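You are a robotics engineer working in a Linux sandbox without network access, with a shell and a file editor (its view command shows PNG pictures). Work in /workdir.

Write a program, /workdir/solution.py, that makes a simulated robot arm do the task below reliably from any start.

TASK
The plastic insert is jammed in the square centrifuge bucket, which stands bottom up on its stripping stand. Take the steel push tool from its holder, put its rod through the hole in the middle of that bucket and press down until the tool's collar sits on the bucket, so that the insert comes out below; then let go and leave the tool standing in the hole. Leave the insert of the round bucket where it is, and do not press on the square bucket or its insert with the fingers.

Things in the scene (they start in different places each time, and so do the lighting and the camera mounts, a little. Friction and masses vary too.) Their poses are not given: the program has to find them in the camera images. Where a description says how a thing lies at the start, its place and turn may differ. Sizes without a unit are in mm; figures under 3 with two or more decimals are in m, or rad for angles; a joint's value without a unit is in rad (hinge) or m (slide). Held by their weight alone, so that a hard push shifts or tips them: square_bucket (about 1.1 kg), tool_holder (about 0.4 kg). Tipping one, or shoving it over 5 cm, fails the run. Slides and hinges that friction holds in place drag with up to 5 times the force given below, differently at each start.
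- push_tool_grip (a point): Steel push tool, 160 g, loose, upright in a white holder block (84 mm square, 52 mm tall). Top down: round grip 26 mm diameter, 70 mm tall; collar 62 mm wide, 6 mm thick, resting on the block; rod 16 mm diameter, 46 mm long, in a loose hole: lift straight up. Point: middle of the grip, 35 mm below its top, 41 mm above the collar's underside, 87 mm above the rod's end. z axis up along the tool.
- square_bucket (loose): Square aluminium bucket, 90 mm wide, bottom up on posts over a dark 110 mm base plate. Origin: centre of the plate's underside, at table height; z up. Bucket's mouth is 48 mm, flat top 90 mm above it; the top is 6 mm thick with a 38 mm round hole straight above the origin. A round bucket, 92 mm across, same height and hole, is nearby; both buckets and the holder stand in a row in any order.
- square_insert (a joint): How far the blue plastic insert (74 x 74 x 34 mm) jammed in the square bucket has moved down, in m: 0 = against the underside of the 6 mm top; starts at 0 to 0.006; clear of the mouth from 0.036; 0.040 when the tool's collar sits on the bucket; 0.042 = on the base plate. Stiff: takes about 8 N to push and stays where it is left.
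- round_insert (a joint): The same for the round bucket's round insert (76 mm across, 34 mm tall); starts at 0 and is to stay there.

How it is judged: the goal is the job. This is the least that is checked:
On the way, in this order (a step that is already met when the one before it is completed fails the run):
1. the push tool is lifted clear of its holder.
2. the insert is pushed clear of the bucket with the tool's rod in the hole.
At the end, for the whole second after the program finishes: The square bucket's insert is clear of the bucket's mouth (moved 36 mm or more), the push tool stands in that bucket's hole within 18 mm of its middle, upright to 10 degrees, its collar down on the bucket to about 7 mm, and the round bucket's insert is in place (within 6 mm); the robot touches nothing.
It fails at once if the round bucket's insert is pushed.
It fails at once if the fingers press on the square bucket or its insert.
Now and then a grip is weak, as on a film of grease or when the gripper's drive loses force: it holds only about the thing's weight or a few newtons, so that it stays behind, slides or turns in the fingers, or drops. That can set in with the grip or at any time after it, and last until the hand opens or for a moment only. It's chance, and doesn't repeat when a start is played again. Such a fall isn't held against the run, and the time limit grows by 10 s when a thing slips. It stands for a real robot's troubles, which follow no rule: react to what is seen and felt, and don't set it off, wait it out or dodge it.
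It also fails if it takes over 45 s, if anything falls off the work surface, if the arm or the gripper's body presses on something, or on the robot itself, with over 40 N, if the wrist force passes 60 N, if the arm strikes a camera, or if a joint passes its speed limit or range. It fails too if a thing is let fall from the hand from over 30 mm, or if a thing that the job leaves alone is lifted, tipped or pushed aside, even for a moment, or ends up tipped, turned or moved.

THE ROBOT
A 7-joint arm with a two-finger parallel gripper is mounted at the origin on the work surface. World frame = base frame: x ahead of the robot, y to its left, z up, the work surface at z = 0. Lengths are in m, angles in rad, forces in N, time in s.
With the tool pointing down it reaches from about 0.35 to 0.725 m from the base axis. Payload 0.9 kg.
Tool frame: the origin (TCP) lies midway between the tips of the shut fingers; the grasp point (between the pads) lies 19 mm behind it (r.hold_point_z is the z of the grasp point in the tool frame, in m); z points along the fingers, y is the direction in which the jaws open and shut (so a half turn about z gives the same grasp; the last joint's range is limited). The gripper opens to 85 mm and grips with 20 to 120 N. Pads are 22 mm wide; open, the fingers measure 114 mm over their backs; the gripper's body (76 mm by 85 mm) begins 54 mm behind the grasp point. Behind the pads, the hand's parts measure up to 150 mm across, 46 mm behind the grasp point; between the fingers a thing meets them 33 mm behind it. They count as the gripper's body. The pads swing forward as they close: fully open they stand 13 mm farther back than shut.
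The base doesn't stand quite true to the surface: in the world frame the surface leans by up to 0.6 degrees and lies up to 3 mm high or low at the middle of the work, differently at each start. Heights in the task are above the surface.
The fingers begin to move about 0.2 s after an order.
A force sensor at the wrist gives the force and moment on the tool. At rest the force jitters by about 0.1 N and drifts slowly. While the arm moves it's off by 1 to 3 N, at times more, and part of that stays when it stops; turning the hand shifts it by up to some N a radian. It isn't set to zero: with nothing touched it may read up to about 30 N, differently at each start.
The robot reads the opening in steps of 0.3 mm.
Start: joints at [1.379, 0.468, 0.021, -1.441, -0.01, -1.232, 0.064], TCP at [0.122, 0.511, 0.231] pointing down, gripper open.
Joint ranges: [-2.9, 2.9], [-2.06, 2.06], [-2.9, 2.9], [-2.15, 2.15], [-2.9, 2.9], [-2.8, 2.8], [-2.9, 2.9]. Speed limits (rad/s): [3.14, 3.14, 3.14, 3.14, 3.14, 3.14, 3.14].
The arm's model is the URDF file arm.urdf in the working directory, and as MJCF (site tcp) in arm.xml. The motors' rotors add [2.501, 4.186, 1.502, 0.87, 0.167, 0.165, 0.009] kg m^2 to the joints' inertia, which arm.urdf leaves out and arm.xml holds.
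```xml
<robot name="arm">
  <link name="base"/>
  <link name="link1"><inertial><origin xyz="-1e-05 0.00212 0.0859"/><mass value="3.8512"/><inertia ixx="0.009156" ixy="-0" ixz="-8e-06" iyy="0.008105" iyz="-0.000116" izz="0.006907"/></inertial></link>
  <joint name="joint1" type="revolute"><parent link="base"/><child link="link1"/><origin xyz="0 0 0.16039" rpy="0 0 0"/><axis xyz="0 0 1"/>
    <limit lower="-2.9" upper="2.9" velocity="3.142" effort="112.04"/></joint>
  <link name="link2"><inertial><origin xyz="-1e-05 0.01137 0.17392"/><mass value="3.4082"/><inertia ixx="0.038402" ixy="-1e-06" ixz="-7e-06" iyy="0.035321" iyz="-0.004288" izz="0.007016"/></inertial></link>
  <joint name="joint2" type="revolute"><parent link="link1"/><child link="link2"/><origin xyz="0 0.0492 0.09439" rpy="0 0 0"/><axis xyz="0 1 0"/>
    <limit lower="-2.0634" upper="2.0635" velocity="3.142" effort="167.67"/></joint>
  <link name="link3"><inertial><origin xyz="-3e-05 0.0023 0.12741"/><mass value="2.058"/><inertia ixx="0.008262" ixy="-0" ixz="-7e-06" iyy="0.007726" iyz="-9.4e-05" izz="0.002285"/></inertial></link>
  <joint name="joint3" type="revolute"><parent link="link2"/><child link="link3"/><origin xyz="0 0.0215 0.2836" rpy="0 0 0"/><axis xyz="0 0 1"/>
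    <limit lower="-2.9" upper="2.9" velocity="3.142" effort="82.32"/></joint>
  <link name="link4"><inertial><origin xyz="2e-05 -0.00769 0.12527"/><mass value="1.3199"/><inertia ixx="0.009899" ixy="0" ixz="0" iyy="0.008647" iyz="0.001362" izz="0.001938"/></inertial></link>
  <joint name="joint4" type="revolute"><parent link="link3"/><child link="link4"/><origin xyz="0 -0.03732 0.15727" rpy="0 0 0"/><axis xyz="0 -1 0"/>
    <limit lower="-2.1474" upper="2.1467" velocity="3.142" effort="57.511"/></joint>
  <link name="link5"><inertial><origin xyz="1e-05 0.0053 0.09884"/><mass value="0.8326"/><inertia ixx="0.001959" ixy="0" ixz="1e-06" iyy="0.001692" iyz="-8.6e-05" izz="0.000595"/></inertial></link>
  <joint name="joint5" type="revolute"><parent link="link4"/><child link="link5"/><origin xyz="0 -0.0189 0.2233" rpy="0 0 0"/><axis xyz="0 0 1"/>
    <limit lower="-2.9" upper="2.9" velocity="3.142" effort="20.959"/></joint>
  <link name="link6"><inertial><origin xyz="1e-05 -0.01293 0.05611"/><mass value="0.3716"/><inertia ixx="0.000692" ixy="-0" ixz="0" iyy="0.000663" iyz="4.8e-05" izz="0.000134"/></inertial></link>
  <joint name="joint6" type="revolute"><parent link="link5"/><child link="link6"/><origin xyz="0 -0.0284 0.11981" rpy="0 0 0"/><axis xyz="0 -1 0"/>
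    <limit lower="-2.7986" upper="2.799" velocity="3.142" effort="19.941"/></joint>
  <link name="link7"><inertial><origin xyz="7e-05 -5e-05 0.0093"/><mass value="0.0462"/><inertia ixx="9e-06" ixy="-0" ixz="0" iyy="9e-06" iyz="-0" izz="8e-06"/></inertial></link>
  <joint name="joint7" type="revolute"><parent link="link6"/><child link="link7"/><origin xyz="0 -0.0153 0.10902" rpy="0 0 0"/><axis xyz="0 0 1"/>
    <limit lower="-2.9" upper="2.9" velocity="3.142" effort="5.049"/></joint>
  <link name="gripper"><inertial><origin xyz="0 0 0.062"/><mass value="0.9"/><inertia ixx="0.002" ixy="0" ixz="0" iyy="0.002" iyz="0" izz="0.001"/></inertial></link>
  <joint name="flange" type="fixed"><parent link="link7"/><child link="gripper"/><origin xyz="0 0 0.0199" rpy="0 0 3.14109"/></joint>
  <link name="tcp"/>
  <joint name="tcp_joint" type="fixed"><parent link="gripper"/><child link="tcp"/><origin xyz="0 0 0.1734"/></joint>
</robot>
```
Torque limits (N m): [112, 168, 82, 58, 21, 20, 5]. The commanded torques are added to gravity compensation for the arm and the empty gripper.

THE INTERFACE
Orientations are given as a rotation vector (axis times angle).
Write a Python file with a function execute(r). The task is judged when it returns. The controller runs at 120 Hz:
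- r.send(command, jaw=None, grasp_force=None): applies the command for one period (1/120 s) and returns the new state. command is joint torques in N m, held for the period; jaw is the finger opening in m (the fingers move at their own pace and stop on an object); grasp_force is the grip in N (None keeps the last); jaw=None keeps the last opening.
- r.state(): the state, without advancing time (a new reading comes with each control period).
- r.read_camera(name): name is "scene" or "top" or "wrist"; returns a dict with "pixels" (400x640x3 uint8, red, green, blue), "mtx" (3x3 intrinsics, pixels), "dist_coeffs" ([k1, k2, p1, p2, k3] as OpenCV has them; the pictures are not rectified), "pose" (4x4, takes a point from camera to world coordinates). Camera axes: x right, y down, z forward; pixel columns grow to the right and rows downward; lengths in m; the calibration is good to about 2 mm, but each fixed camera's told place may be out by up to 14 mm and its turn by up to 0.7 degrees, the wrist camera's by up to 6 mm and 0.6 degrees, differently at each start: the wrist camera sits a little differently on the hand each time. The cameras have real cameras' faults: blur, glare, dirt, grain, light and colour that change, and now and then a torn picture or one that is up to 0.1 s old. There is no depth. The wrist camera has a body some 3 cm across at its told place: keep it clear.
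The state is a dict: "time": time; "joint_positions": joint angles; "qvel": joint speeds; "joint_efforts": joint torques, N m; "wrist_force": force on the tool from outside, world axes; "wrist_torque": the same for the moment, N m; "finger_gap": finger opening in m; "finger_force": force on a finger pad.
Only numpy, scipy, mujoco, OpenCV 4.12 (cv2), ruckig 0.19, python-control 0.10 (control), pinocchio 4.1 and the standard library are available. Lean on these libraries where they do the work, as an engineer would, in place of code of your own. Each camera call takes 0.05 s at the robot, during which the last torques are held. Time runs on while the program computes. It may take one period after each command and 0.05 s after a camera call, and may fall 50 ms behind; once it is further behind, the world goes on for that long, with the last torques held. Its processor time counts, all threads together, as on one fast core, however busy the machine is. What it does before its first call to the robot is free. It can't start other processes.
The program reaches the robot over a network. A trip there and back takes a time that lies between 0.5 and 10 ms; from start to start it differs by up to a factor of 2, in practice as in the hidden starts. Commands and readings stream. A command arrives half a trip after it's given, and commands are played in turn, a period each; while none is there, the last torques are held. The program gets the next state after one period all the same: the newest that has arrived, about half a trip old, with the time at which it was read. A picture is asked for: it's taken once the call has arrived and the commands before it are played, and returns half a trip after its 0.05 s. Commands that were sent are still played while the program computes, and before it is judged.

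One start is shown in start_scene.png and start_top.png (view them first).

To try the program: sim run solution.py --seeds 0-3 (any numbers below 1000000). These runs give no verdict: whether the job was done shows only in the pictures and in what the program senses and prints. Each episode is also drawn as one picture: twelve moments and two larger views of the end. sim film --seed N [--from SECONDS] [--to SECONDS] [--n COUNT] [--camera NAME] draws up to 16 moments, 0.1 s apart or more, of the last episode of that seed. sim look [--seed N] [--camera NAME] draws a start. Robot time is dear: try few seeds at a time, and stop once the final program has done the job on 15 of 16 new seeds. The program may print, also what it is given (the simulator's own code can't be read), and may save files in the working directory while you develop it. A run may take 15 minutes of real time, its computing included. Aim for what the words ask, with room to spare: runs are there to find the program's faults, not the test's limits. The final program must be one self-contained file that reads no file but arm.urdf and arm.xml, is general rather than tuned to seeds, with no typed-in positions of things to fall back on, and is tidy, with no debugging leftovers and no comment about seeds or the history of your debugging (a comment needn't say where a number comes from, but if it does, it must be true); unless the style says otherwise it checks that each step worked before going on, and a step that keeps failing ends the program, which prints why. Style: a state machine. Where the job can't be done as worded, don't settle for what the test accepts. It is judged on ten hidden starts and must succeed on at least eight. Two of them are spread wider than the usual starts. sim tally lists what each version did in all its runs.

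View /workdir/start_scene.png

View /workdir/start_top.png

```bash
cd /workdir; ls -la; cat arm.xml; sim --help; nproc; python -V
```

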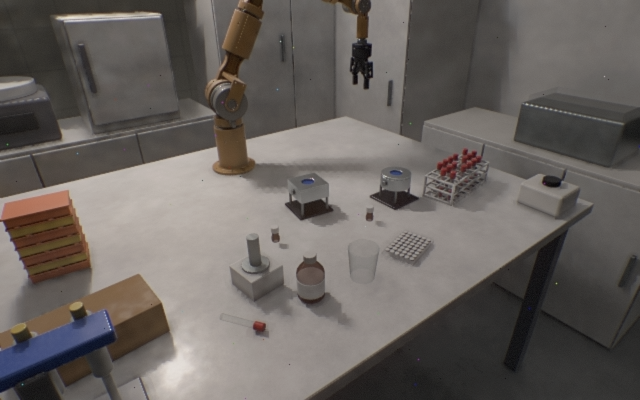

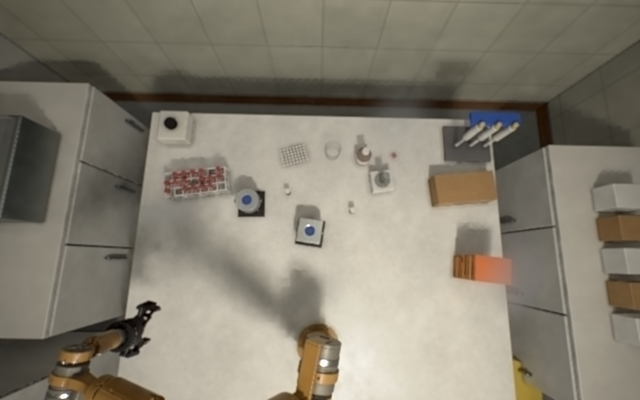

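```text
total 556
drwxr-xr-x  3 agent agent   4096 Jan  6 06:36 .
drwxr-xr-x 23 root  root    4096 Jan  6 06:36 ..
-rw-r--r--  1 agent agent   3454 Jan  1  1970 arm.urdf
-rw-r--r--  1 agent agent   2388 Jan  1  1970 arm.xml
drwxr-xr-x  2 agent agent   4096 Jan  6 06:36 pics
-rw-r--r--  1 agent agent 308108 Jan  1  1970 start_scene.png
-rw-r--r--  1 agent agent 237044 Jan  1  1970 start_top.png
<mujoco model="arm">
  <compiler angle="radian" eulerseq="XYZ"/>
  <worldbody>
    <body name="link1" pos="0 0 0.16039" euler="0 0 0">
      <joint name="joint1" axis="0 0 1" range="-2.9 2.9" armature="2.5"/>
      <inertial pos="-1e-05 0.00212 0.0859" mass="3.8512" fullinertia="0.009156 0.008105 0.006907 -0 -8e-06 -0.000116"/>
      <body name="link2" pos="0 0.0492 0.09439" euler="0 0 0">
        <joint name="joint2" axis="0 1 0" range="-2.0634 2.0635" armature="4.19"/>
        <inertial pos="-1e-05 0.01137 0.17392" mass="3.4082" fullinertia="0.038402 0.035321 0.007016 -1e-06 -7e-06 -0.004288"/>
        <body name="link3" pos="0 0.0215 0.2836" euler="0 0 0">
          <joint name="joint3" axis="0 0 1" range="-2.9 2.9" armature="1.5"/>
          <inertial pos="-3e-05 0.0023 0.12741" mass="2.058" fullinertia="0.008262 0.007726 0.002285 -0 -7e-06 -9.4e-05"/>
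          <body name="link4" pos="0 -0.03732 0.15727" euler="0 0 0">
            <joint name="joint4" axis="0 -1 0" range="-2.1474 2.1467" armature="0.87"/>
            <inertial pos="2e-05 -0.00769 0.12527" mass="1.3199" fullinertia="0.009899 0.008647 0.001938 0 0 0.001362"/>
            <body name="link5" pos="0 -0.0189 0.2233" euler="0 0 0">
              <joint name="joint5" axis="0 0 1" range="-2.9 2.9" armature="0.167"/>
              <inertial pos="1e-05 0.0053 0.09884" mass="0.8326" fullinertia="0.001959 0.001692 0.000595 0 1e-06 -8.6e-05"/>
              <body name="link6" pos="0 -0.0284 0.11981" euler="0 0 0">
                <joint name="joint6" axis="0 -1 0" range="-2.7986 2.799" armature="0.165"/>
                <inertial pos="1e-05 -0.01293 0.05611" mass="0.3716" fullinertia="0.000692 0.000663 0.000134 -0 0 4.8e-05"/>
                <body name="link7" pos="0 -0.0153 0.10902" euler="0 0 0">
                  <joint name="joint7" axis="0 0 1" range="-2.9 2.9" armature="0.00859"/>
                  <inertial pos="7e-05 -5e-05 0.0093" mass="0.0462" fullinertia="9e-06 9e-06 8e-06 -0 0 -0"/>
                  <body name="gripper" pos="0 0 0.0199" euler="0 0 3.14109">
                    <inertial pos="0 0 0.062" mass="0.9" diaginertia="0.002 0.002 0.001"/>
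                    <site name="tcp" pos="0 0 0.1734"/>
                  </body>
                </body>
              </body>
            </body>
          </body>
        </body>
      </body>
    </body>
  </worldbody>
</mujoco>usage: sim [-h] {run,look,film,tally} ...

positional arguments:
  {run,look,film,tally}

options:
  -h, --help            show this help message and exit
4
Python 3.13.15
```

```bash
cd /workdir; for c in run look film tally; do sim $c --help; done; sim look --seed 1; sim look --seed 1 --camera wrist; ls pics
```

```text
usage: sim run [-h] [--seeds SEEDS] [--film] program

positional arguments:
  program

options:
  -h, --help     show this help message and exit
  --seeds SEEDS
  --film
usage: sim look [-h] [--seed SEED] [--camera CAMERA]

options:
  -h, --help       show this help message and exit
  --seed SEED
  --camera CAMERA
usage: sim film [-h] [--seed SEED] [--from START] [--to STOP] [--n N]
                [--camera CAMERA]

options:
  -h, --help       show this help message and exit
  --seed SEED
  --from START
  --to STOP
  --n N
  --camera CAMERA
usage: sim tally [-h] [program]

positional arguments:
  program

options:
  -h, --help  show this help message and exit
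picture: /workdir/pics/look_1.png
picture: /workdir/pics/look_2.png
look_1.png
look_2.png
```

View /workdir/pics/look_1.png

View /workdir/pics/look_2.png

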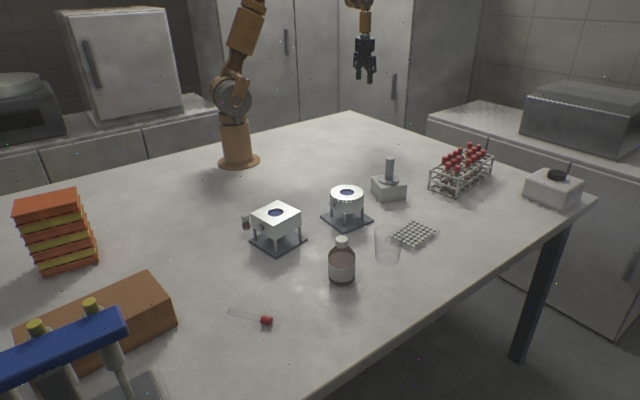

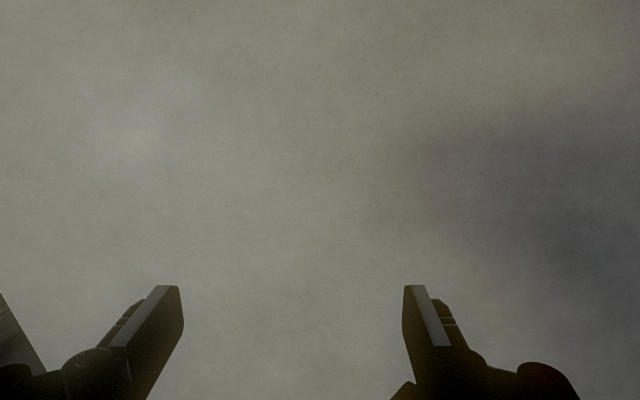

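```bash
cd /workdir; mkdir -p dev data; cat > dev/grab.py <<'E'
import numpy as np, pickle, time
def execute(r):
    s=r.state(); out={'s':s}
    for c in ('top','scene','wrist'):
        out[c]=r.read_camera(c)
    np.set_printoptions(precision=4,suppress=True)
    print(s, r.hold_point_z, [a for a in dir(r) if a[0]!='_'])
    for c in ('top','scene','wrist'): print(c,{k:v for k,v in out[c].items() if k!='pixels'})
    pickle.dump(out,open('data/g_%d.pkl'%(time.time()*10),'wb'))
E
sim run dev/grab.py --seeds 0-7 | cut -c1-400 | head -90; ls data
```

```text
seed 0: ran (1.47 s)
  peaks (forces smoothed over 0.04 s; joint_speed as a share of its limit): {'wrist_N': 0.03, 'joint_speed': 0.0}
  printed:
    {'time': 0.0, 'joint_positions': array([ 1.3794,  0.469 ,  0.0206, -1.4421, -0.0097, -1.232 ,  0.0644]), 'qvel': array([-0.0006, -0.0002, -0.0005, -0.    ,  0.0003,  0.0009,  0.0001]), 'joint_efforts': array([ -0.0366, -21.5388,  -0.9432,   8.1996,  -0.4874,  -0.0111,
             0.0258]), 'wrist_force': array([  4.2854,   8.3231, -13.9467]), 'wrist_torque': array([ 0.2171, -0.2647, -0.0925]), 'finger_force': 0.0, 'finger_gap': 0.085284} -0.0187 ['MotionError', 'hold_point_z', 'read_camera', 'send', 'state']
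    top {'mtx': array([[291.4111,   0.    , 320.6222],
           [  0.    , 291.2333, 203.5889],
           [  0.    ,   0.    ,   1.    ]]), 'dist_coeffs': array([0., 0., 0., 0., 0.]), 'pose': array([[ 0.0052, -0.9843,  0.1766,  0.3367],
           [-1.    , -0.0042,  0.0064, -0.005 ],
           [-0.0055, -0.1766, -0.9843,  1.2251],
           [ 0.    ,  0.    ,  0.    ,  1.    ]])}
    scene {'mtx': array([[392.7 ,   0.  , 324.58],
           [  0.  , 392.06, 202.39],
           [  0.  ,   0.  ,   1.  ]]), 'dist_coeffs': array([-0.054 ,  0.0604, -0.0001,  0.0004, -0.0197]), 'pose': array([[ 0.5841,  0.3803, -0.7171,  1.308 ],
           [ 0.8116, -0.2605,  0.5229, -0.5699],
           [ 0.0121, -0.8874, -0.4608,  0.5905],
           [ 0.    ,  0.    ,  0.    ,  1.    ]])}
    wrist {'mtx': array([[387.35,   0.  , 329.25],
           [  0.  , 386.82, 203.15],
           [  0.  ,   0.  ,   1.  ]]), 'dist_coeffs': array([-0.0568,  0.0683, -0.0002,  0.0008, -0.0218]), 'pose': array([[ 0.9729, -0.2194, -0.0736,  0.1496],
           [-0.2314, -0.9209, -0.3136,  0.5889],
           [ 0.001 ,  0.3221, -0.9467,  0.3713],
           [ 0.    ,  0.    ,  0.    ,  1.    ]])}
seed 1: ran (1.47 s)
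  peaks (forces smoothed over 0.04 s; joint_speed as a share of its limit): {'wrist_N': 0.02, 'joint_speed': 0.0}
  printed:
    {'time': 0.0, 'joint_positions': array([ 1.3794,  0.469 ,  0.0206, -1.4421, -0.0097, -1.232 ,  0.0644]), 'qvel': array([-0.0005, -0.    ,  0.0006,  0.0005,  0.0004,  0.0005,  0.0003]), 'joint_efforts': array([ -0.2074, -21.3495,  -0.9803,   8.2691,  -0.4759,   0.0135,
             0.0253]), 'wrist_force': array([ 1.2634, -7.8729, -3.5947]), 'wrist_torque': array([-0.0901,  0.0183, -0.0825]), 'finger_force': 0.0, 'finger_gap': 0.085284} -0.0187 ['MotionError', 'hold_point_z', 'read_camera', 'send', 'state']
    top {'mtx': array([[291.4111,   0.    , 320.6222],
           [  0.    , 291.2333, 203.5889],
           [  0.    ,   0.    ,   1.    ]]), 'dist_coeffs': array([0., 0., 0., 0., 0.]), 'pose': array([[ 0.0146, -0.9845,  0.1748,  0.3358],
           [-0.9996, -0.0183, -0.0192,  0.0262],
           [ 0.0221, -0.1744, -0.9844,  1.1995],
           [ 0.    ,  0.    ,  0.    ,  1.    ]])}
    scene {'mtx': array([[392.7 ,   0.  , 324.58],
           [  0.  , 392.06, 202.39],
           [  0.  ,   0.  ,   1.  ]]), 'dist_coeffs': array([-0.054 ,  0.0604, -0.0001,  0.0004, -0.0197]), 'pose': array([[ 0.594 ,  0.384 , -0.7069,  1.3003],
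           [ 0.8043, -0.3042,  0.5105, -0.5432],
           [-0.019 , -0.8718, -0.4895,  0.5778],
           [ 0.    ,  0.    ,  0.    ,  1.    ]])}
    wrist {'mtx': array([[387.35,   0.  , 329.25],
           [  0.  , 386.82, 203.15],
           [  0.  ,   0.  ,   1.  ]]), 'dist_coeffs': array([-0.0568,  0.0683, -0.0002,  0.0008, -0.0218]), 'pose': array([[ 0.9729, -0.2194, -0.0736,  0.1496],
           [-0.2314, -0.9209, -0.3136,  0.5889],
           [ 0.001 ,  0.3221, -0.9467,  0.3714],
           [ 0.    ,  0.    ,  0.    ,  1.    ]])}
seed 2: ran (1.47 s)
  peaks (forces smoothed over 0.04 s; joint_speed as a share of its limit): {'wrist_N': 0.02, 'joint_speed': 0.0}
  printed:
    {'time': 0.0, 'joint_positions': array([ 1.3794,  0.469 ,  0.0206, -1.4421, -0.0097, -1.232 ,  0.0644]), 'qvel': array([ 0.0004,  0.0002,  0.0004, -0.0005,  0.0003,  0.0002,  0.0001]), 'joint_efforts': array([  0.0047, -21.5722,  -0.9591,   8.1916,  -0.4765,  -0.0123,
            -0.0045]), 'wrist_force': array([ -0.3196,  -3.0508, -11.9522]), 'wrist_torque': array([ 0.0851,  0.1734, -0.0474]), 'finger_force': 0.0, 'finger_gap': 0.085284} -0.0187 ['MotionError', 'hold_point_z', 'read_camera', 'send', 'state']
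    top {'mtx': array([[291.4111,   0.    , 320.6222],
           [  0.    , 291.2333, 203.5889],
           [  0.    ,   0.    ,   1.    ]]), 'dist_coeffs': array([0., 0., 0., 0., 0.]), 'pose': array([[ 0.0012, -0.9832,  0.1824,  0.3286],
           [-0.9992,  0.0061,  0.0393, -0.0154],
           [-0.0398, -0.1823, -0.9824,  1.2071],
           [ 0.    ,  0.    ,  0.    ,  1.    ]])}
    scene {'mtx': array([[392.7 ,   0.  , 324.58],
           [  0.  , 392.06, 202.39],
           [  0.  ,   0.  ,   1.  ]]), 'dist_coeffs': array([-0.054 ,  0.0604, -0.0001,  0.0004, -0.0197]), 'pose': array([[ 0.5929,  0.3832, -0.7082,  1.2768],
           [ 0.8048, -0.253 ,  0.5369, -0.5379],
           [ 0.0265, -0.8883, -0.4584,  0.5747],
           [ 0.    ,  0.    ,  0.    ,  1.    ]])}
    wrist {'mtx': array([[387.35,   0.  , 329.25],
           [  0.  , 386.82, 203.15],
           [  0.  ,   0.  ,   1.  ]]), 'dist_coeffs': array([-0.0568,  0.0683, -0.0002,  0.0008, -0.0218]), 'pose': array([[ 0.9729, -0.2194, -0.0736,  0.1496],
           [-0.2314, -0.9209, -0.3136,  0.5889],
           [ 0.001 ,  0.3221, -0.9467,  0.3714],
           [ 0.    ,  0.    ,  0.    ,  1.    ]])}
seed 3: ran (1.47 s)
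  peaks (forces smoothed over 0.04 s; joint_speed as a share of its limit): {'wrist_N': 0.02, 'joint_speed': 0.0}
  printed:
    {'time': 0.0, 'joint_positions': array([ 1.3794,  0.469 ,  0.0206, -1.4421, -0.0097, -1.232 ,  0.0644]), 'qvel': array([ 0.0001,  0.0003, -0.0001, -0.0003, -0.    , -0.0003, -0.    ]), 'joint_efforts': array([  0.2118, -21.5087,  -0.8565,   8.1772,  -0.4623,   0.0088,
             0.0312]), 'wrist_force': array([ 3.9098, -0.0488,  0.3005]), 'wrist_torque': array([ 0.0001, -0.0532, -0.0325]), 'finger_force': 0.0, 'finger_gap': 0.085284} -0.0187 ['MotionError', 'hold_point_z', 'read_camera', 'send', 'state']
    top {'mtx': array([[291.4111,   0.    , 320.6222],
           [  0.    , 291.2333, 203.5889],
           [  0.    ,   0.    ,   1.    ]]), 'dist_coeffs': array([0., 0., 0., 0., 0.]), 'pose': array([[ 0.0151, -0.9891,  0.1466,  0.3465],
           [-0.9999, -0.0146,  0.0046, -0.0136],
           [-0.0024, -0.1466, -0.9892,  1.2351],
           [ 0.    ,  0.    ,  0.    ,  1.    ]])}
    scene {'mtx': array([[392.7 ,   0.  , 324.58],
           [  0.  , 392.06, 202.39],
           [  0.  ,   0.  ,   1.  ]]), 'dist_coeffs': array([-0.054 ,  0.0604, -0.0001,  0.0004, -0.0197]), 'pose': array([[ 0.5758,  0.3869, -0.7202,  1.2917],
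           [ 0.8176, -0.2685,  0.5094, -0.534 ],
           [ 0.0037, -0.8822, -0.4709,  0.5826],
           [ 0.    ,  0.    ,  0.    ,  1.    ]])}
    wrist {'mtx': array([[387.35,   0.  , 329.25],
           [  0.  , 386.82, 203.15],
           [  0.  ,   0.  ,   1.  ]]), 'dist_coeffs': array([-0.0568,  0.0683, -0.0002,  0.0008, -0.0218]), 'pose': array([[ 0.9729, -0.2194, -0.0736,  0.1496],
           [-0.2314, -0.9209, -0.3136,  0.5889],
g_17992174324.pkl
g_17992174340.pkl
g_17992174341.pkl
g_17992174343.pkl
g_17992174409.pkl
g_17992174424.pkl
g_17992174425.pkl
g_17992174427.pkl
```

```bash
cd /workdir; cat > dev/rect.py <<'E'
import pickle,glob,cv2,numpy as np
def ortho(c,z,res=0.002):
    xs=np.arange(0.85,0.25,-res); ys=np.arange(0.5,-0.5,-res)
    X,Y=np.meshgrid(xs,ys,indexing='ij')
    P=np.stack([X,Y,np.full_like(X,z)],-1).reshape(-1,3)
    T=np.linalg.inv(c['pose']); Pc=P@T[:3,:3].T+T[:3,3]
    uv=cv2.projectPoints(Pc,np.zeros(3),np.zeros(3),c['mtx'],c['dist_coeffs'])[0].reshape(*X.shape,2).astype(np.float32)
    return cv2.remap(c['pixels'][...,::-1],uv[...,0],uv[...,1],cv2.INTER_CUBIC)
rows=[]
for f in sorted(glob.glob('data/g_*')):
    d=pickle.load(open(f,'rb'))
    rows.append(np.hstack([ortho(d['top'],0.06),cv2.resize(d['scene']['pixels'][130:320,190:500,::-1],(490,300))[:300]]))
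cv2.imwrite('pics/o.png',np.vstack([np.hstack(rows[i:i+2]) for i in range(0,8,2)]))
E
python dev/rect.py
```

View /workdir/pics/o.png

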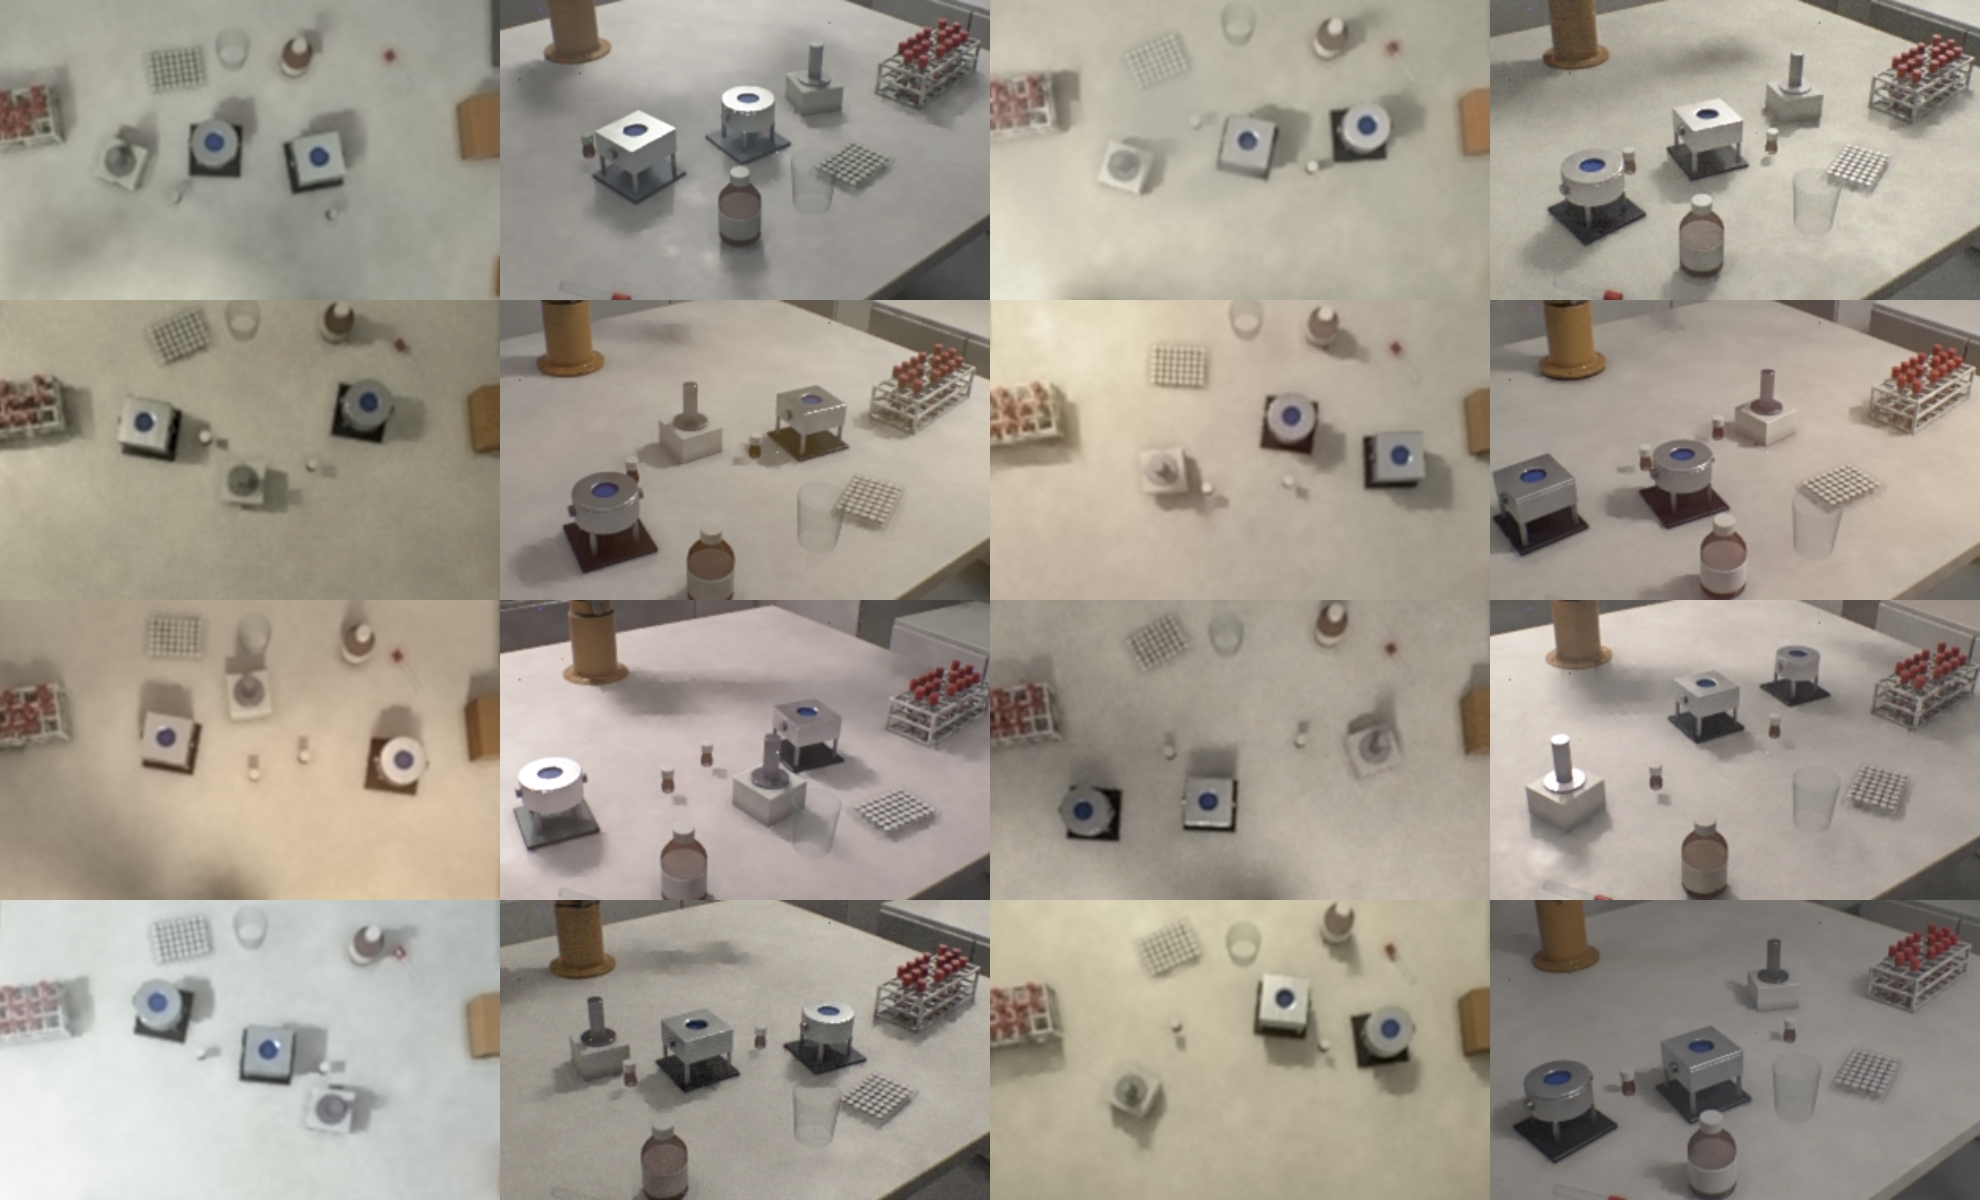

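```bash
cd /workdir; cat > dev/coarse.py <<'E'
import pickle,glob,cv2,numpy as np,time
def project(c,P):
    Pc=(P-c['pose'][:3,3])@c['pose'][:3,:3]
    x,y=Pc[...,0]/Pc[...,2],Pc[...,1]/Pc[...,2]
    k1,k2,p1,p2,k3=c['dist_coeffs']; r2=x*x+y*y; g=1+r2*(k1+r2*(k2+r2*k3))
    K=c['mtx']
    return np.stack([K[0,0]*(x*g+2*p1*x*y+p2*(r2+2*x*x))+K[0,2],K[1,1]*(y*g+p1*(r2+2*y*y)+2*p2*x*y)+K[1,2]],-1)
res=.003
xs=np.arange(0.25,0.85,res); ys=np.arange(-.55,.55,res)
X,Y=np.meshgrid(xs,ys)
def ortho(c,z):
    uv=project(c,np.stack([X,Y,np.full_like(X,z)],-1)).astype(np.float32)
    return cv2.remap(c['pixels'].astype(np.float32),uv,None,cv2.INTER_LINEAR,borderMode=cv2.BORDER_REPLICATE)
def disc(r0,r1):
    n=int(r1/res)+1; g=np.hypot(*np.mgrid[-n:n+1,-n:n+1])*res
    k=((g>=r0)&(g<=r1)).astype(np.float32); return k/k.sum()
def peaks(S,n,sep):
    S=S.copy();o=[]
    for _ in range(n):
        i=np.unravel_index(S.argmax(),S.shape);o.append((X[i],Y[i],S[i]));S[np.hypot(X-X[i],Y-Y[i])<sep]=-9
    return np.array(o)
np.set_printoptions(precision=3,suppress=True,linewidth=200)
for f in sorted(glob.glob('data/g_*')):
    c=pickle.load(open(f,'rb'))['top']
    L=np.log(ortho(c,.088)+8); b=L[...,2]-.5*(L[...,0]+L[...,1])
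    R=np.hypot(X,Y); ok=(R>.3)&(R<.78)
    S=cv2.filter2D(b,-1,disc(0,.015))-cv2.filter2D(b,-1,disc(.024,.04))
    B=peaks(np.where(ok,S,-9),3,.08)
    L=np.log(ortho(c,.056)+8); g=L.mean(-1)
    S=cv2.filter2D(g,-1,disc(.033,.042))-cv2.filter2D(g,-1,disc(0,.028))
    for p in B[:2]: ok&=np.hypot(X-p[0],Y-p[1])>.11
    print(B.ravel(),'|',peaks(np.where(ok,S,-9),3,.05).ravel())
E
python dev/coarse.py
```

```text
[ 0.562  0.071  0.363  0.532 -0.133  0.35   0.25  -0.514  0.217] | [ 0.529  0.26   0.372  0.742 -0.094  0.314  0.646  0.437  0.239]
[ 0.595 -0.247  0.341  0.25  -0.532  0.238  0.565 -0.013  0.212] | [ 0.565 -0.01   0.255  0.52   0.233  0.25   0.682  0.353  0.232]
[ 0.637 -0.232  0.372  0.25  -0.535  0.277  0.601  0.206  0.262] | [0.601 0.146 0.527 0.553 0.161 0.519 0.49  0.014 0.43 ]
[ 0.535 -0.313  0.33   0.613 -0.1    0.284  0.25  -0.523  0.202] | [ 0.322 -0.55   0.229  0.508  0.155  0.211  0.553 -0.484  0.2  ]
[ 0.571  0.164  0.212  0.301 -0.481  0.17   0.526 -0.301  0.159] | [ 0.493 -0.253  0.496  0.568 -0.253  0.378  0.667  0.002  0.36 ]
[ 0.427  0.308  0.414  0.445  0.062  0.377  0.25  -0.547  0.249] | [ 0.292 -0.55   0.334  0.343 -0.55   0.28   0.604  0.488  0.262]
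[ 0.544 -0.034  0.318  0.637  0.182  0.283  0.25  -0.529  0.214] | [ 0.433 -0.163  0.351  0.742 -0.238  0.18   0.322 -0.538  0.174]
[ 0.586 -0.292  0.358  0.25  -0.55   0.237  0.643 -0.088  0.208] | [ 0.589 -0.058  0.523  0.583 -0.109  0.412  0.658 -0.088  0.409]
```

```bash
cd /workdir; cat > dev/coarse2.py <<'E'
exec(open('dev/coarse.py').read().split('np.set_print')[0])
np.set_printoptions(precision=3,suppress=True,linewidth=200)
def field(img,eps):
    g=cv2.GaussianBlur(np.log(img+8).mean(-1),(0,0),.8)
    gx=cv2.Sobel(g,-1,1,0)/8; gy=cv2.Sobel(g,-1,0,1)/8
    m=np.hypot(gx,gy)+eps
    return gx/m,gy/m
def kern(pts,nrm,w):
    n=int(np.abs(pts).max()/res)+2
    K=np.zeros((len(w),2*n+1,2*n+1),np.float32); ij=np.round(pts/res).astype(int)+n
    for k,v in zip(K,w): np.add.at(k,(ij[:,1],ij[:,0]),v/len(pts))
    return K
def circ(r):
    a=np.arange(96)*np.pi/48; n=np.c_[np.cos(a),np.sin(a)]; return r*n,n
def sq(h,yaw):
    t=np.linspace(-.85,.85,24); P=[];N=[]
    for k in range(4):
        a=yaw+k*np.pi/2; n=np.array([np.cos(a),np.sin(a)]); P.append(h*(n+t[:,None]*[-n[1],n[0]])); N.append(np.tile(n,(24,1)))
    return np.vstack(P),np.vstack(N)
def signed(F,s):
    K=kern(*s,s[1].T); return sum(cv2.filter2D(f,-1,k) for f,k in zip(F,K))
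def unsigned(F,s):
    n=s[1]; K=kern(*s,[n[:,0]**2-n[:,1]**2,2*n[:,0]*n[:,1]]); gx,gy=F
    return cv2.filter2D(gx*gx-gy*gy,-1,K[0])+cv2.filter2D(2*gx*gy,-1,K[1])
for f in sorted(glob.glob('data/g_*')):
    c=pickle.load(open(f,'rb'))['top']; t=time.time()
    L=np.log(ortho(c,.088)+8); L-=np.median(L,(0,1)); b=np.maximum(L[...,2]-np.maximum(L[...,0],L[...,1]),0)
    R=np.hypot(X,Y); ok=(R>.3)&(R<.78)
    S=cv2.filter2D(b,-1,disc(0,.015))-cv2.filter2D(b,-1,disc(.024,.04))
    B=peaks(np.where(ok,S,-9),3,.08)
    F=field(ortho(c,.056),.01)
    S1=signed(F,circ(.031)); S2=np.max([unsigned(F,sq(.042,a)) for a in np.arange(9)*np.pi/18],0)
    for p in B[:2]: ok&=np.hypot(X-p[0],Y-p[1])>.10
    print(B.ravel(),'|',peaks(np.where(ok,S1+cv2.dilate(S2,np.ones((3,3))),-9),3,.05).ravel(),time.time()-t)
E
python dev/coarse2.py
```

```text
[ 0.559  0.071  0.308  0.532 -0.133  0.295  0.481  0.095  0.008] | [ 0.529  0.26   1.304  0.751 -0.097  1.012  0.643  0.437  0.982] 0.1579301357269287
[ 0.595 -0.247  0.288  0.565 -0.013  0.188  0.514  0.236  0.012] | [ 0.52   0.233  1.387  0.67   0.389  1.     0.304 -0.544  0.876] 0.12140345573425293
[ 0.637 -0.232  0.308  0.601  0.206  0.224  0.451 -0.01   0.012] | [ 0.49   0.014  1.28   0.316 -0.547  0.989  0.637  0.425  0.914] 0.12187504768371582
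[ 0.535 -0.313  0.288  0.613 -0.1    0.282  0.454 -0.262  0.005] | [0.511 0.155 1.175 0.619 0.41  1.064 0.61  0.476 0.86 ] 0.12035179138183594
[ 0.571  0.164  0.204  0.526 -0.301  0.143  0.679  0.032  0.009] | [ 0.667  0.002  1.292  0.283 -0.535  0.906  0.631  0.431  0.872] 0.11844348907470703
[ 0.427  0.308  0.347  0.445  0.062  0.325  0.565 -0.283  0.022] | [ 0.556 -0.271  1.14   0.649  0.422  0.917  0.604  0.488  0.807] 0.14095568656921387
[ 0.544 -0.034  0.271  0.637  0.182  0.245  0.418 -0.163  0.02 ] | [ 0.433 -0.163  1.239  0.295 -0.529  0.907  0.655  0.419  0.833] 0.13156819343566895
[ 0.586 -0.292  0.306  0.643 -0.088  0.184  0.469  0.179  0.016] | [ 0.469  0.218  1.244  0.313 -0.544  0.939  0.619  0.419  0.91 ] 0.1393122673034668
```

```bash
cd /workdir; cat > dev/arm.py <<'E'
import cv2, mujoco, numpy as np
from ruckig import InputParameter, Ruckig, Trajectory
from scipy.spatial.transform import Rotation
cv2.setNumThreads(1)
DT = 1/120
def down(yaw):
    return Rotation.from_euler('z', yaw).as_matrix() @ np.diag([-1., 1., -1.])
class Arm:
    def __init__(s, r):
        s.r=r; s.m=mujoco.MjModel.from_xml_path('arm.xml'); s.d=mujoco.MjData(s.m)
        s.s=r.state(); s.q=np.array(s.s['joint_positions']); s.I=np.zeros(7); s.log=[]
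        s.jaw=None; s.gf=None; s.v=np.zeros(7)
    def fk(s,q):
        s.d.qpos[:]=q; mujoco.mj_kinematics(s.m,s.d)
        return s.d.site_xpos[0].copy(), s.d.site_xmat[0].reshape(3,3).copy()
    def jac(s):
        mujoco.mj_comPos(s.m,s.d); J=np.zeros((6,7)); mujoco.mj_jacSite(s.m,s.d,J[:3],J[3:],0); return J
    def ik(s,p,R,q,n=60):
        q=q.copy()
        for _ in range(n):
            p0,R0=s.fk(q); e=np.r_[p-p0,Rotation.from_matrix(R@R0.T).as_rotvec()]
            if np.abs(e).max()<1e-6: break
            J=s.jac()[:,[0,1,3,4,5,6]]
            dq=np.linalg.solve(J.T@J+1e-5*np.eye(6),J.T@e)
            q[[0,1,3,4,5,6]]+=dq*min(1,.3/np.abs(dq).max())
        return q
    def step(s,q,v,a):
        st=s.s; s.q=q
        s.d.qpos[:]=q; s.d.qvel[:]=v; s.m.opt.gravity[:]=0; mujoco.mj_forward(s.m,s.d)
        M=np.zeros((7,7)); mujoco.mj_fullM(s.m,M,s.d.qM) if hasattr(s.d,'qM') else mujoco.mj_fullM(s.m,s.d,M)
        e=q-st['joint_positions']; de=v-st['qvel']
        Mk=M+np.diag([0,0,0,0,.03,.03,.004])
        s.I+=Mk@e*1500*DT
        tau=M@a+s.d.qfrc_bias+Mk@(400*e+32*de)+s.I
        s.s=s.r.send(tau,jaw=s.jaw,grasp_force=s.gf)
        s.log.append(np.r_[st['time'],q,v,st['joint_positions'],st['qvel'],tau,st['wrist_force'],st['wrist_torque'],st['finger_gap'],st['finger_force']])
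    def hold(s,t):
        for _ in range(int(t/DT)): s.step(s.q,np.zeros(7),np.zeros(7))
    def movej(s,q):
        i=InputParameter(7); i.current_position=list(s.q); i.target_position=list(q)
        i.max_velocity=[1.5]*6+[2.2]; i.max_acceleration=[3.5]*6+[8]; i.max_jerk=[20]*6+[50]
        T=Trajectory(7); Ruckig(7).calculate(i,T)
        for t in np.arange(DT,T.duration+DT,DT): s.step(*map(np.array,T.at_time(min(t,T.duration))))
E
cat > dev/collect_tail.py <<'E'
def execute(r):
    A=Arm(r); c=r.read_camera('top'); out={'top':c,'scene':r.read_camera('scene'),'views':[]}
    L=np.log(ortho(c,.088)+8); L-=np.median(L,(0,1)); b=np.maximum(L[...,2]-np.maximum(L[...,0],L[...,1]),0)
    R=np.hypot(X,Y); ok=(R>.3)&(R<.78)
    S=cv2.filter2D(b,-1,disc(0,.015))-cv2.filter2D(b,-1,disc(.024,.04))
    B=peaks(np.where(ok,S,-9),2,.08)
    F=field(ortho(c,.056),.01)
    S1=signed(F,circ(.031)); S2=np.max([unsigned(F,sq(.042,a)) for a in np.arange(9)*np.pi/18],0)
    for p in B[:2]: ok&=np.hypot(X-p[0],Y-p[1])>.10
    H=peaks(np.where(ok,S1+cv2.dilate(S2,np.ones((3,3))),-9),1,.05)
    A.hold(.1)
    objs=sorted([('b',p[:2]) for p in B]+[('h',H[0,:2])],key=lambda o:-o[1][1]); sg=1
    for k,p in objs:
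        az=np.arctan2(p[1],p[0])
        for dy in (1.2*sg,-1.2*sg):
            R_=down(az+dy); P=np.r_[p,.2]+.02*R_[:,0]*0
            q=A.ik(P,R_,np.array([az,.5,0,-1.4,0,-1.2,-dy]))
            A.movej(q); A.hold(.25)
            w=r.read_camera('wrist'); out['views'].append((k,p,w,A.s,A.fk(A.s['joint_positions'])))
        sg=-sg
    out['log']=np.array(A.log)
    pickle.dump(out,open('data/c_%d.pkl'%(time.time()*100),'wb'))
E
python - <<'E'
a=open('dev/arm.py').read()+open('dev/coarse.py').read().split('np.set_print')[0]+'def field'+open('dev/coarse2.py').read().split('def field')[1].split('for f in sorted')[0]+open('dev/collect_tail.py').read()
open('dev/collect.py','w').write(a)
exec(open('dev/arm.py').read())
import pickle,glob
d=pickle.load(open(sorted(glob.glob('data/g_*'))[0],'rb'))
class R:
    def state(s): return d['s']
    def send(s,*a,**k): return d['s']
A=Arm(R()); p,Rr=A.fk(A.q); print(p,Rr,down(1.33)); print(Rr.T@(d['wrist']['pose'][:3,3]-p),Rr.T@d['wrist']['pose'][:3,:3])
A.hold(.1); print(mujoco.__version__)
E
```

```text
[0.12146803 0.51039463 0.23068228] [[ 2.31589983e-01  9.72813400e-01 -4.09336287e-04]
 [ 9.72812380e-01 -2.31590334e-01 -1.41064235e-03]
 [-1.46709011e-03 -7.15167692e-05 -9.99998921e-01]] [[-0.23847605 -0.97114838  0.        ]
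 [-0.97114838  0.23847605  0.        ]
 [ 0.          0.         -1.        ]]
[ 0.08271523  0.00913073 -0.14079999] [[ 1.79911227e-04 -9.47179346e-01 -3.20704310e-01]
 [ 9.99999447e-01 -1.61820500e-04  1.03891389e-03]
 [-1.03593431e-03 -3.20704320e-01  9.47178793e-01]]
Traceback (most recent call last):
  File "<stdin>", line 10, in <module>
  File "<string>", line 38, in hold
  File "<string>", line 30, in step
TypeError: mj_fullM(): incompatible function arguments. The following argument types are supported:
    1. (m: mujoco._structs.MjModel, d: mujoco._structs.MjData, dst: typing.Annotated[numpy.typing.NDArray[numpy.float64], "[m, n]", "flags.writeable", "flags.c_contiguous"]) -> None

Invoked with: <mujoco._structs.MjModel object at 0x7f9eebdc5fb0>, array([[0., 0., 0., 0., 0., 0., 0.],
       [0., 0., 0., 0., 0., 0., 0.],
       [0., 0., 0., 0., 0., 0., 0.],
       [0., 0., 0., 0., 0., 0., 0.],
       [0., 0., 0., 0., 0., 0., 0.],
       [0., 0., 0., 0., 0., 0., 0.],
       [0., 0., 0., 0., 0., 0., 0.]]), array([ 3.36088623e+00,  5.66089130e+00, -1.07251676e-01,  1.85931224e+00,
        8.40517072e-02,  4.84632328e-01,  1.22491024e+00,  9.20351450e-03,
       -3.28746124e-01,  4.80459829e-03,  2.03387259e-01, -2.15569317e-02,
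        7.96965563e-02,  2.35287222e-02,  9.66642436e-02,  2.02294105e-01,
       -2.87714599e-03,  5.98050798e-02,  1.82484345e-02,  1.79853755e-02,
        6.63326845e-03,  9.59800034e-03, -2.48127478e-07,  3.35418744e-04,
        8.70747486e-06, -8.98667643e-04, -2.14197976e-07, -1.00630100e-03])
```

```bash
cd /workdir; sed -i 's/np.diag(\[-1., 1., -1.\])/np.diag([1., -1., -1.])/; s/mujoco.mj_fullM(s.m,M,s.d.qM) if hasattr(s.d,.qM.) else //' dev/arm.py dev/collect.py; sim run dev/collect.py --seeds 0-2; ls data pics
```

```text
seed 0: ran (10.95 s)
  peaks (forces smoothed over 0.04 s; joint_speed as a share of its limit): {'wrist_N': 2.32, 'joint_speed': 0.73}
seed 1: ran (10.83 s)
  peaks (forces smoothed over 0.04 s; joint_speed as a share of its limit): {'wrist_N': 2.08, 'joint_speed': 0.73}
seed 2: ran (11.47 s, 0.06 s of it while the program computed)
  peaks (forces smoothed over 0.04 s; joint_speed as a share of its limit): {'wrist_N': 2.2, 'joint_speed': 0.73}
seed 0 drawn, picture: /workdir/pics/film_11_0.png
seed 1 drawn, picture: /workdir/pics/film_11_1.png
seed 2 drawn, picture: /workdir/pics/film_11_2.png
3 run
data:
c_179921761616.pkl
c_179921761622.pkl
c_179921761728.pkl
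g_17992174324.pkl
g_17992174340.pkl
g_17992174341.pkl
g_17992174343.pkl
g_17992174409.pkl
g_17992174424.pkl
g_17992174425.pkl
g_17992174427.pkl

pics:
film_11_0.png
film_11_1.png
film_11_2.png
look_1.png
look_2.png
o.png
```

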